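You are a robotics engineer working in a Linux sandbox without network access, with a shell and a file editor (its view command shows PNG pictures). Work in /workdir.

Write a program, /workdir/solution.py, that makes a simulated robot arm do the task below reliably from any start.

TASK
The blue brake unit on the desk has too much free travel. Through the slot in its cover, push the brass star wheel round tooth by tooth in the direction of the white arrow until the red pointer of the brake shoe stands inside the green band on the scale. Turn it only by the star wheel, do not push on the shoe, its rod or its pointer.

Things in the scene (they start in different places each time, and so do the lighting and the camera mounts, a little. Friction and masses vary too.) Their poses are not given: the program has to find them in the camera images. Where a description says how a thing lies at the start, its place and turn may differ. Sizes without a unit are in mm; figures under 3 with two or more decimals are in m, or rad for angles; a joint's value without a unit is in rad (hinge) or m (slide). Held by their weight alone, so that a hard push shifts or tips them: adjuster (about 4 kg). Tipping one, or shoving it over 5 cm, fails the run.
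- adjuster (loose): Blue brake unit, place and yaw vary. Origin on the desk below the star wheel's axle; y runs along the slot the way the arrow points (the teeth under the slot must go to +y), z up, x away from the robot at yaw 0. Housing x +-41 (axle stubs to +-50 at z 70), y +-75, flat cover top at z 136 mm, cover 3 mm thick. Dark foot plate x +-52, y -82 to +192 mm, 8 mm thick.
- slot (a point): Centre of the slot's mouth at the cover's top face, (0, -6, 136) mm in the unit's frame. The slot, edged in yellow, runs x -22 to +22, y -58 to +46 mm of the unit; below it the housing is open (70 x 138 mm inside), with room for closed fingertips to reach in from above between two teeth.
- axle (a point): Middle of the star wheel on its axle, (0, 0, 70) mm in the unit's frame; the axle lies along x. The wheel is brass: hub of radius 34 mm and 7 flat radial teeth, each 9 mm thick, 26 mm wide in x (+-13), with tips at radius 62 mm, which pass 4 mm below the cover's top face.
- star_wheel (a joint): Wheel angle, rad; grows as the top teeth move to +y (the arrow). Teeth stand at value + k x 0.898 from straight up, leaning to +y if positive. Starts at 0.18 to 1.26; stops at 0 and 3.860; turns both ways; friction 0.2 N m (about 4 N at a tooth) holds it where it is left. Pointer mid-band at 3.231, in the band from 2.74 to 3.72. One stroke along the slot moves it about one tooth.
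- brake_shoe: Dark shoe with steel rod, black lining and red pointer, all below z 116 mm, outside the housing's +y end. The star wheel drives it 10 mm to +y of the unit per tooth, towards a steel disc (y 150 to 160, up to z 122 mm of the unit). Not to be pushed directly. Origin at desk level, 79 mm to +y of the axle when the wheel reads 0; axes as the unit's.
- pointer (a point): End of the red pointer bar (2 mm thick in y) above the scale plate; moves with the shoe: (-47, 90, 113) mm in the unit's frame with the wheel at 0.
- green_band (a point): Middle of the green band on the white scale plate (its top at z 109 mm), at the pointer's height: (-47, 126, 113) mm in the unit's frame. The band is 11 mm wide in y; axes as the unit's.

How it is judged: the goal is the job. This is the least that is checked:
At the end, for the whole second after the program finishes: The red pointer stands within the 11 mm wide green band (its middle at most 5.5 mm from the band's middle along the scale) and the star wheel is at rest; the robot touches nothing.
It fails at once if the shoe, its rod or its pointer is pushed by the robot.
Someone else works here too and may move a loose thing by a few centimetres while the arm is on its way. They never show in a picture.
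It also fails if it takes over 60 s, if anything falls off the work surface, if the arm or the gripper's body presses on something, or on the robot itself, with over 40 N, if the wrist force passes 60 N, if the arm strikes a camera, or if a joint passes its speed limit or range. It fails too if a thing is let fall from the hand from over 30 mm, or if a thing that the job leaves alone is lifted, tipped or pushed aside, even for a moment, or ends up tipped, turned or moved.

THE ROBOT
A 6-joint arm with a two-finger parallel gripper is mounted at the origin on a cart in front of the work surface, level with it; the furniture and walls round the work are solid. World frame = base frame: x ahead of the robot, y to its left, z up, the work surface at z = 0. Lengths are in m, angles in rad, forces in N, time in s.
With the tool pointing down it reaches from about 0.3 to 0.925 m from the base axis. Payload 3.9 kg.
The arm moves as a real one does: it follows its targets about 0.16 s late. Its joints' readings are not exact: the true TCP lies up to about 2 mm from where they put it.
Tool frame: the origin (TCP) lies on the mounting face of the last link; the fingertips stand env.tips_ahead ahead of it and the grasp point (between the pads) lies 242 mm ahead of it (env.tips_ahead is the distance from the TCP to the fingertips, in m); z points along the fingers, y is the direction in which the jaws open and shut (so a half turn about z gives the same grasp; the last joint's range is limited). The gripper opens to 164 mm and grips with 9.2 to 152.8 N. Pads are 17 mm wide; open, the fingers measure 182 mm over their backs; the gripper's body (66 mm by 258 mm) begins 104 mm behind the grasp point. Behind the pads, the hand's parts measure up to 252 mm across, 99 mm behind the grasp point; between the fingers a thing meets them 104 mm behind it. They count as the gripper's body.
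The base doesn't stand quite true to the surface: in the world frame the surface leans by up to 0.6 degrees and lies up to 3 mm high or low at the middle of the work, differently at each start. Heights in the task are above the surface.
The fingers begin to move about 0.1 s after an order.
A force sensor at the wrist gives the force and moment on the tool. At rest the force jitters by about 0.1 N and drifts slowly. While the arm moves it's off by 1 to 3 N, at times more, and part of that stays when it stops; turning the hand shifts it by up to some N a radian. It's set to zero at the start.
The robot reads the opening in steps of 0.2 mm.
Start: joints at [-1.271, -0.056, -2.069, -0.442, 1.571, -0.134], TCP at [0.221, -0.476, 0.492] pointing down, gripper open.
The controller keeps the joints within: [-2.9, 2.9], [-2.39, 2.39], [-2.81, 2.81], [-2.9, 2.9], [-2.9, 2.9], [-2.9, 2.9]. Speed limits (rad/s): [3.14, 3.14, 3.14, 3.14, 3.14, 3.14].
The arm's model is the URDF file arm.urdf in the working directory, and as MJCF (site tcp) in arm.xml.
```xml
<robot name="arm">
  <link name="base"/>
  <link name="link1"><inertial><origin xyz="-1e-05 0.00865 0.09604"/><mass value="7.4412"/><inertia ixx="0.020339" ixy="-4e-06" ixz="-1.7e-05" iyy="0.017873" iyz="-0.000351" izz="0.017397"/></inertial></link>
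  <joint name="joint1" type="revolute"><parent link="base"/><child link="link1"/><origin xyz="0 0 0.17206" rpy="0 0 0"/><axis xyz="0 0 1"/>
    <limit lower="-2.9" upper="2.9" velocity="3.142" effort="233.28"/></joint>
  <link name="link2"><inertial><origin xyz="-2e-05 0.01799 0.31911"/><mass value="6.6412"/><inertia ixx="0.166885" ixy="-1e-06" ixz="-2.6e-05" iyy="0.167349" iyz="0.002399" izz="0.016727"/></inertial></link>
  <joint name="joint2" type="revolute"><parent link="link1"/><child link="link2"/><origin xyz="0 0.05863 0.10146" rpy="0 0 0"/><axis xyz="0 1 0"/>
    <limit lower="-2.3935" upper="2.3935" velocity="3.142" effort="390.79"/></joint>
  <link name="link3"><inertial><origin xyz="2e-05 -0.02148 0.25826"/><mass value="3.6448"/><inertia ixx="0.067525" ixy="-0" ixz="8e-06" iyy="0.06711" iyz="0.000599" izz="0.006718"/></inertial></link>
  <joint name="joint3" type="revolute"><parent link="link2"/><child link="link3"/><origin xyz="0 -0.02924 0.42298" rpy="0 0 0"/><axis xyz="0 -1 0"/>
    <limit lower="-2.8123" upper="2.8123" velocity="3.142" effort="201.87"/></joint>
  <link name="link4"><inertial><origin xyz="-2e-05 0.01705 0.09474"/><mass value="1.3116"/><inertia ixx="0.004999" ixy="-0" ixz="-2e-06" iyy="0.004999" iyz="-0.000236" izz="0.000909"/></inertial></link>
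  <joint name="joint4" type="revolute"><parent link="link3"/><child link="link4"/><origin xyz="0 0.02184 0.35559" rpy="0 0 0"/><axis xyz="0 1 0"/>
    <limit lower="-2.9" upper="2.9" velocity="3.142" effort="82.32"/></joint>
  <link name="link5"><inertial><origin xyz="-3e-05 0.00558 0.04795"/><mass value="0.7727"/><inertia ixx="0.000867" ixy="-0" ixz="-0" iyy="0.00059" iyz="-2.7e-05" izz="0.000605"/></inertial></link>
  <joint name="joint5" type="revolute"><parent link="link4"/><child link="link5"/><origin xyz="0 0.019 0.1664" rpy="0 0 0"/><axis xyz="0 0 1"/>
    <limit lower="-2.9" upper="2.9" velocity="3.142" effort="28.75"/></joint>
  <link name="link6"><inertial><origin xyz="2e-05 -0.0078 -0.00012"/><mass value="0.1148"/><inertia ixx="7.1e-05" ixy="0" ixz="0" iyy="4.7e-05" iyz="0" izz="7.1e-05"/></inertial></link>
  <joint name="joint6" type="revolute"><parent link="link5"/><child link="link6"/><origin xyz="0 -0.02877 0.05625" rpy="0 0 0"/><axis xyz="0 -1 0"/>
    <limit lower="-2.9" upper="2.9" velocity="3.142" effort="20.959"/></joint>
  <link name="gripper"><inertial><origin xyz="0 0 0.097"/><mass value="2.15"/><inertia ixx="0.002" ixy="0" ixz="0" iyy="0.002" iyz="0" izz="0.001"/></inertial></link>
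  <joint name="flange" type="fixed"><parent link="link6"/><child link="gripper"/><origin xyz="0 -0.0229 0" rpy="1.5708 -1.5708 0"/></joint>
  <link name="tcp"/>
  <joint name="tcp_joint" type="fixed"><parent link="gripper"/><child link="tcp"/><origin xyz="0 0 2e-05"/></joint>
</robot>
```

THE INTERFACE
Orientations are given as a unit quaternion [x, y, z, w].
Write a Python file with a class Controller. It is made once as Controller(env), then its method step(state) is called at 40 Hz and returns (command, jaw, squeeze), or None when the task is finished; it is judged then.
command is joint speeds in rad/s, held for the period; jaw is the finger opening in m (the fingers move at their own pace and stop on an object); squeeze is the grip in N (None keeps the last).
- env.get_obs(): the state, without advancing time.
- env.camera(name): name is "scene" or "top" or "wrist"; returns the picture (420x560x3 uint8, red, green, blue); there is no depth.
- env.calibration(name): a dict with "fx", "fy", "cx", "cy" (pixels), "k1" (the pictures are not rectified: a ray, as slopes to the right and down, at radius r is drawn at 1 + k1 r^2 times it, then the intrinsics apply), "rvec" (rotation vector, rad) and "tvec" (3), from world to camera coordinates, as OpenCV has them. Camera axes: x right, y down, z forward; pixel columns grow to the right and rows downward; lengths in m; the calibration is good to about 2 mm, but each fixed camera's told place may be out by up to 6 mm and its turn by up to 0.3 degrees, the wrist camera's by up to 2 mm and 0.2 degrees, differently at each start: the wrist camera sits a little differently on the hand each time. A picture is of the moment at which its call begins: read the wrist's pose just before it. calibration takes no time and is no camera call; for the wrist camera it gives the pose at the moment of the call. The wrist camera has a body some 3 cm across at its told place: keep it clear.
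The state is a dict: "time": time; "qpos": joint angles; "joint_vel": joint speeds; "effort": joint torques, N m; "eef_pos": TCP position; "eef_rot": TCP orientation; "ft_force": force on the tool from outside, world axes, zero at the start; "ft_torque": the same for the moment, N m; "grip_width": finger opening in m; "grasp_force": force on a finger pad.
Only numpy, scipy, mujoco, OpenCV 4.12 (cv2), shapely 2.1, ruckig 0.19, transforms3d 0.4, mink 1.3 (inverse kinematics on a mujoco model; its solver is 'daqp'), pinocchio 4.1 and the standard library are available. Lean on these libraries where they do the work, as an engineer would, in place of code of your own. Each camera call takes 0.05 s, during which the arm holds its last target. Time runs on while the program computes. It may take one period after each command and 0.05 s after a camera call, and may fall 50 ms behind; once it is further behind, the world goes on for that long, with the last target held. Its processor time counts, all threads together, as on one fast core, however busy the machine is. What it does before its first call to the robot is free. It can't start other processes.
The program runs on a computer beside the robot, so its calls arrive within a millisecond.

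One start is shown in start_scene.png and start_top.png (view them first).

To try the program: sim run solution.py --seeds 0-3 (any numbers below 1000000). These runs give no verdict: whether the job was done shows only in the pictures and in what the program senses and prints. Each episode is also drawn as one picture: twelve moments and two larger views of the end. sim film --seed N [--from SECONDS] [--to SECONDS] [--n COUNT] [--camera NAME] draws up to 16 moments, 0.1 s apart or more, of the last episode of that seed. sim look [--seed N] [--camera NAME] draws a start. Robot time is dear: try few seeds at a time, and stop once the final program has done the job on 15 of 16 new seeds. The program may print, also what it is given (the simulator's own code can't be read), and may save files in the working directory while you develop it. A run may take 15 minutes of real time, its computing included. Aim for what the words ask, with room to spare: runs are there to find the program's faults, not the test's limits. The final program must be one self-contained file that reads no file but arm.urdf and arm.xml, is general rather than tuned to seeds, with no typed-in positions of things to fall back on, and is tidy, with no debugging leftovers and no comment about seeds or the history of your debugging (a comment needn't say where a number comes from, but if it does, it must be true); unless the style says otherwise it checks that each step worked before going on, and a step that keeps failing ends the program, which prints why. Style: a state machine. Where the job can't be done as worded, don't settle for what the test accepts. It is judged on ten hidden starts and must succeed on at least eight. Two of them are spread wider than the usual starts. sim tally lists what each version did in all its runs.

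View /workdir/start_scene.png

View /workdir/start_top.png

```bash
cd /workdir; ls -la; cat arm.xml; sim --help; nproc
```

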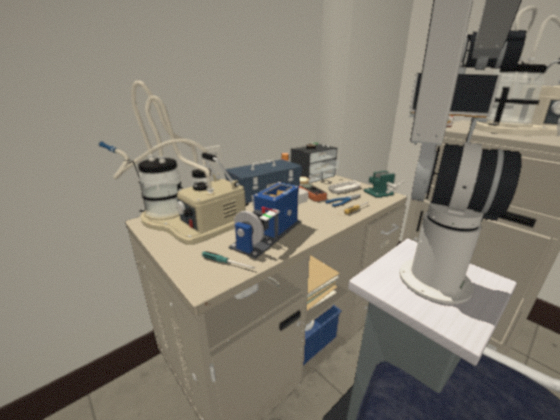

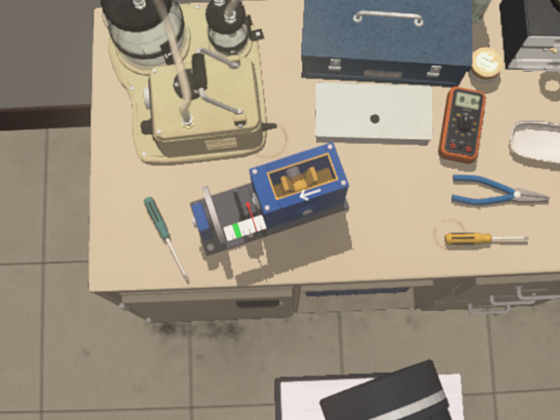

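```text
total 700
drwxr-xr-x  3 agent agent   4096 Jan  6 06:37 .
drwxr-xr-x 23 root  root    4096 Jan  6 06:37 ..
-rw-r--r--  1 agent agent   3056 Jan  1  1970 arm.urdf
-rw-r--r--  1 agent agent   2093 Jan  1  1970 arm.xml
drwxr-xr-x  2 agent agent   4096 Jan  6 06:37 pics
-rw-r--r--  1 agent agent 368402 Jan  1  1970 start_scene.png
-rw-r--r--  1 agent agent 326875 Jan  1  1970 start_top.png
<mujoco model="arm">
  <compiler angle="radian" eulerseq="XYZ"/>
  <worldbody>
    <body name="link1" pos="0 0 0.17206" euler="0 0 0">
      <joint name="joint1" axis="0 0 1" range="-2.9 2.9" armature="1.52"/>
      <inertial pos="-1e-05 0.00865 0.09604" mass="7.4412" fullinertia="0.020339 0.017873 0.017397 -4e-06 -1.7e-05 -0.000351"/>
      <body name="link2" pos="0 0.05863 0.10146" euler="0 0 0">
        <joint name="joint2" axis="0 1 0" range="-2.3935 2.3935" armature="2.82"/>
        <inertial pos="-2e-05 0.01799 0.31911" mass="6.6412" fullinertia="0.166885 0.167349 0.016727 -1e-06 -2.6e-05 0.002399"/>
        <body name="link3" pos="0 -0.02924 0.42298" euler="0 0 0">
          <joint name="joint3" axis="0 -1 0" range="-2.8123 2.8123" armature="0.999"/>
          <inertial pos="2e-05 -0.02148 0.25826" mass="3.6448" fullinertia="0.067525 0.06711 0.006718 -0 8e-06 0.000599"/>
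          <body name="link4" pos="0 0.02184 0.35559" euler="0 0 0">
            <joint name="joint4" axis="0 1 0" range="-2.9 2.9" armature="0.495"/>
            <inertial pos="-2e-05 0.01705 0.09474" mass="1.3116" fullinertia="0.004999 0.004999 0.000909 -0 -2e-06 -0.000236"/>
            <body name="link5" pos="0 0.019 0.1664" euler="0 0 0">
              <joint name="joint5" axis="0 0 1" range="-2.9 2.9" armature="0.155"/>
              <inertial pos="-3e-05 0.00558 0.04795" mass="0.7727" fullinertia="0.000867 0.00059 0.000605 -0 -0 -2.7e-05"/>
              <body name="link6" pos="0 -0.02877 0.05625" euler="0 0 0">
                <joint name="joint6" axis="0 -1 0" range="-2.9 2.9" armature="0.115"/>
                <inertial pos="2e-05 -0.0078 -0.00012" mass="0.1148" fullinertia="7.1e-05 4.7e-05 7.1e-05 0 0 0"/>
                <body name="gripper" pos="0 -0.0229 0" euler="1.5708 -1.5708 0">
                  <inertial pos="0 0 0.097" mass="2.15" diaginertia="0.002 0.002 0.001"/>
                  <site name="tcp" pos="0 0 2e-05"/>
                </body>
              </body>
            </body>
          </body>
        </body>
      </body>
    </body>
  </worldbody>
</mujoco>usage: sim [-h] {run,look,film,tally} ...

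positional arguments:
  {run,look,film,tally}

options:
  -h, --help            show this help message and exit
4
```

```bash
cd /workdir; for c in run look film tally; do sim $c --help; done; ls pics; for s in 1 2 3 4 5 6; do sim look --seed $s --camera top; done; sim look --seed 1 --camera wrist; sim look --seed 1; python3 -c "import cv2,sys;print(cv2.__version__,sys.version)"
```

```text
usage: sim run [-h] [--seeds SEEDS] [--film] program

positional arguments:
  program

options:
  -h, --help     show this help message and exit
  --seeds SEEDS
  --film
usage: sim look [-h] [--seed SEED] [--camera CAMERA]

options:
  -h, --help       show this help message and exit
  --seed SEED
  --camera CAMERA
usage: sim film [-h] [--seed SEED] [--from START] [--to STOP] [--n N]
                [--camera CAMERA]

options:
  -h, --help       show this help message and exit
  --seed SEED
  --from START
  --to STOP
  --n N
  --camera CAMERA
usage: sim tally [-h] [program]

positional arguments:
  program

options:
  -h, --help  show this help message and exit
picture: /workdir/pics/look_1.png
picture: /workdir/pics/look_2.png
picture: /workdir/pics/look_3.png
picture: /workdir/pics/look_4.png
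picture: /workdir/pics/look_5.png
picture: /workdir/pics/look_6.png
picture: /workdir/pics/look_7.png
picture: /workdir/pics/look_8.png
4.12.0 3.13.15 (main, Aug  5 2026, 12:25:43) [GCC 15.3.0]
```

```bash
cd /workdir; python3 -c "
import cv2,numpy as np
ims=[cv2.imread(f'pics/look_{i}.png') for i in range(1,9)]
print([i.shape for i in ims])
cv2.imwrite('m.png',np.vstack([np.hstack(ims[:3]),np.hstack(ims[3:6])]))"
```

View /workdir/m.png

View /workdir/pics/look_7.png

View /workdir/pics/look_8.png

```text
[(420, 560, 3), (420, 560, 3), (420, 560, 3), (420, 560, 3), (420, 560, 3), (420, 560, 3), (420, 560, 3), (420, 560, 3)]
```

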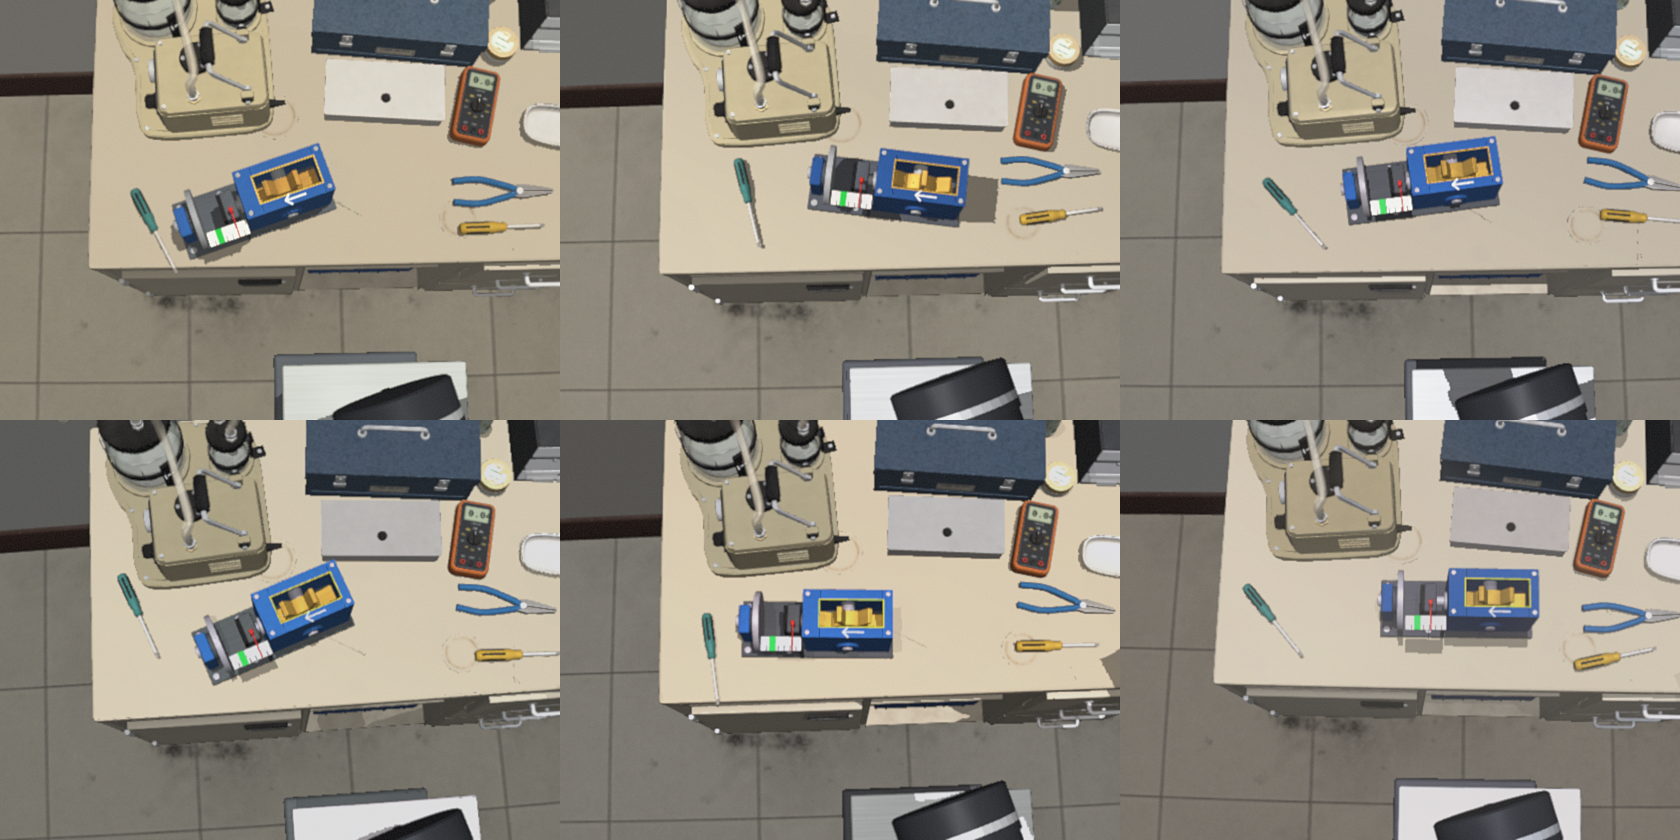

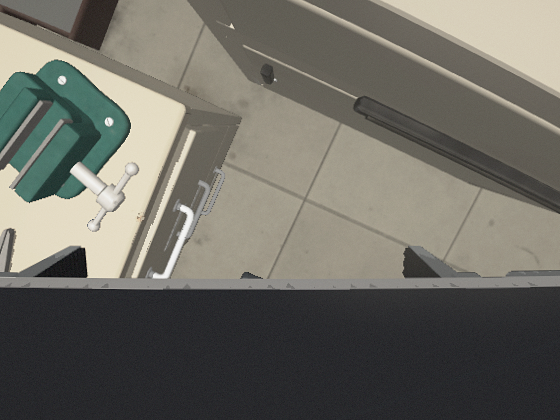

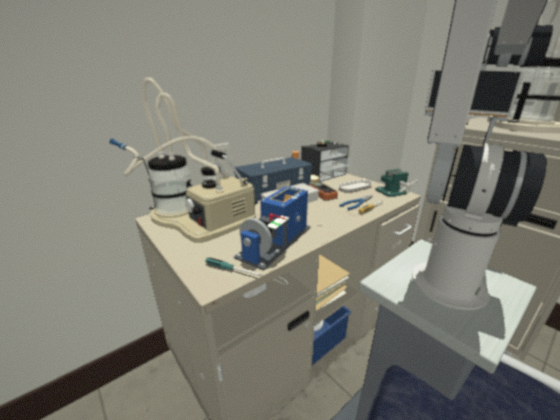

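```bash
cd /workdir; mkdir -p dev; cat > dev/probe.py <<'E'
import numpy as np, cv2, pickle
from scipy.spatial.transform import Rotation as R
np.set_printoptions(precision=4,suppress=True)
class Controller:
    def __init__(s,env):
        s.env=env; s.n=0
        print('tips',env.tips_ahead, [a for a in dir(env) if not a.startswith('_')])
        st=env.get_obs(); print(st)
        d={}
        for c in ('scene','top','wrist'):
            k=env.calibration(c); print(c,k)
            Rm=R.from_rotvec(k['rvec']).as_matrix(); p=-Rm.T@np.array(k['tvec']); print(' pos',p,'\n',Rm.T)
            d[c]=(k,env.camera(c))
        Rt=R.from_quat(st['eef_rot']).as_matrix()
        print('tool',Rt,'cam in tool',Rt.T@(p-st['eef_pos']),Rt.T@Rm.T)
        pickle.dump(d,open('/workdir/dev/probe.pkl','wb'))
    def step(s,st):
        s.n+=1
        if s.n%10==0: print(st['time'],st['grip_width'],st['grasp_force'],st['ft_force'],s.env.tips_ahead)
        if s.n==100:
            cv2.imwrite('/workdir/dev/closed.png',s.env.camera('wrist')[:,:,::-1]); return None
        return np.zeros(6),0.0,30
E
sim run dev/probe.py --seeds 0
```

```text
seed 0: ran (3.98 s)
  peaks (forces smoothed over 0.04 s; joint_speed as a share of its limit): {'wrist_N': 0.04, 'joint_speed': 0.0}
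  printed:
    tips 0.2536 ['MotionError', 'calibration', 'camera', 'get_obs', 'tips_ahead']
    {'time': 0.0, 'qpos': array([-1.2712, -0.056 , -2.0695, -0.4414,  1.5708, -0.1342]), 'joint_vel': array([ 0.0014, -0.0007, -0.0031, -0.001 , -0.0026, -0.0001]), 'effort': array([ -0.0795, -26.3724,  29.6273,  -7.8191,   0.0023,   0.0019]), 'eef_pos': array([ 0.2206, -0.4763,  0.4915]), 'eef_rot': array([ 0.8427, -0.5384, -0.0005, -0.0004]), 'ft_force': array([0., 0., 0.]), 'ft_torque': array([-0.0001, -0.0009,  0.0005]), 'grasp_force': 0.0, 'grip_width': 0.16397}
    scene {'fx': 278.6794125402861, 'fy': 278.6794125402861, 'cx': 279.68698774258985, 'cy': 207.71286364723613, 'k1': -0.0356483128427437, 'rvec': array([ 0.9249, -2.1257,  1.3376]), 'tvec': array([0.3778, 0.1715, 0.6824])}
     pos [-0.1634  0.6367  0.4537] 
     [[-0.6676 -0.2956  0.6833]
     [-0.7439  0.3008 -0.5967]
     [-0.0292 -0.9067 -0.4208]]
    top {'fx': 795.8885452475274, 'fy': 795.8885452475274, 'cx': 285.563596667699, 'cy': 206.17655579284394, 'k1': -0.13450612285154437, 'rvec': array([ 2.1048, -2.1152,  0.216 ]), 'tvec': array([0.1747, 0.4493, 1.3287])}
     pos [0.166  0.1677 1.3936] 
     [[-0.0044 -0.9784  0.2065]
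     [-1.      0.0053  0.0035]
     [-0.0045 -0.2065 -0.9784]]
    wrist {'fx': 471.56880143953754, 'fy': 471.56880143953754, 'cx': 277.59338253503677, 'cy': 217.48080273659968, 'k1': -0.0915133030299601, 'rvec': array([-0.666 ,  3.011 ,  0.3037]), 'tvec': array([-0.0168,  0.4884,  0.5808])}
     pos [ 0.2353 -0.5462  0.4717] 
     [[-0.9067 -0.4133 -0.0838]
     [-0.4217  0.8885  0.1812]
     [-0.0005  0.1996 -0.9799]]
    tool [[ 0.4203 -0.9074 -0.0004]
     [-0.9074 -0.4203  0.0013]
     [-0.0013 -0.0002 -1.    ]] cam in tool [0.0696 0.0161 0.0197] [[ 0.0015 -0.9801 -0.1983]
     [ 1.      0.0015  0.    ]
     [ 0.0003 -0.1983  0.9801]]
    0.375 0.15143 0.0 [-0.0119 -0.0421  0.0833] 0.2536
    0.625 0.11457 0.0 [-0.0804 -0.0288 -0.0764] 0.2536
    0.875 0.07733000000000001 0.0 [0.019  0.123  0.0504] 0.2536
    1.125 0.04009 0.0 [-0.0798 -0.0513 -0.0317] 0.2536
    1.375 0.0039900000000000005 0.0 [ 0.1268 -0.0459 -0.0099] 0.2536
    1.625 0.00038 0.0 [-0.0154 -0.0436  0.1566] 0.2536
    1.875 0.00038 0.0 [-0.0905  0.0287 -0.0061] 0.2536
    2.125 0.00038 0.0 [-0.0178 -0.0075 -0.0832] 0.2536
    2.375 0.00038 0.0 [ 0.022  -0.0294 -0.045 ] 0.2536
    2.625 0.00038 0.0 [ 0.1201 -0.1173 -0.083 ] 0.2536
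seed 0 drawn, picture: /workdir/pics/film_1_0.png
1 run
```

View /workdir/pics/film_1_0.png

View /workdir/dev/closed.png

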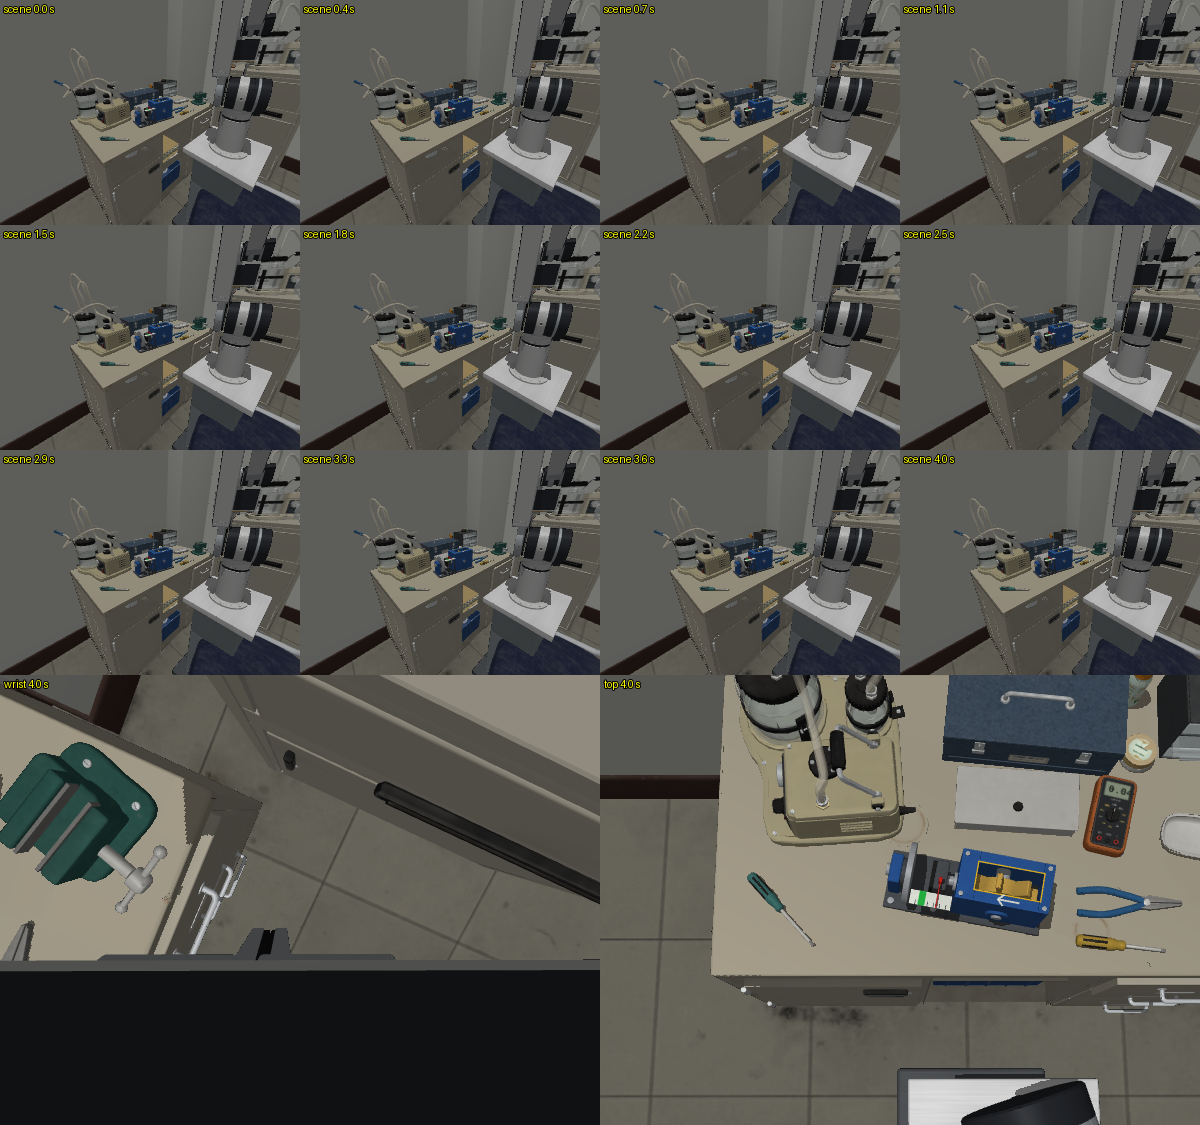

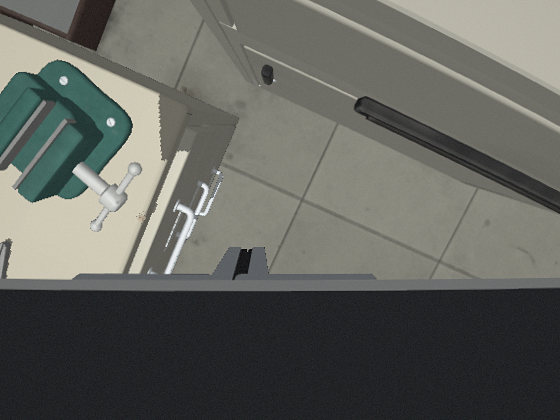

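```bash
cd /workdir; cat > dev/z.py <<'E'
import cv2,numpy as np,pickle
d=pickle.load(open('dev/probe.pkl','rb'))
t=d['top'][1][:,:,::-1]
a=cv2.resize(t[130:270,240:450],None,fx=5,fy=5,interpolation=cv2.INTER_CUBIC)
c=cv2.imread('dev/closed.png')[230:300,140:350]
b=cv2.resize(c,None,fx=5,fy=5,interpolation=cv2.INTER_CUBIC)
cv2.imwrite('m.png',np.vstack([a,b]))
E
python3 dev/z.py
```

View /workdir/m.png

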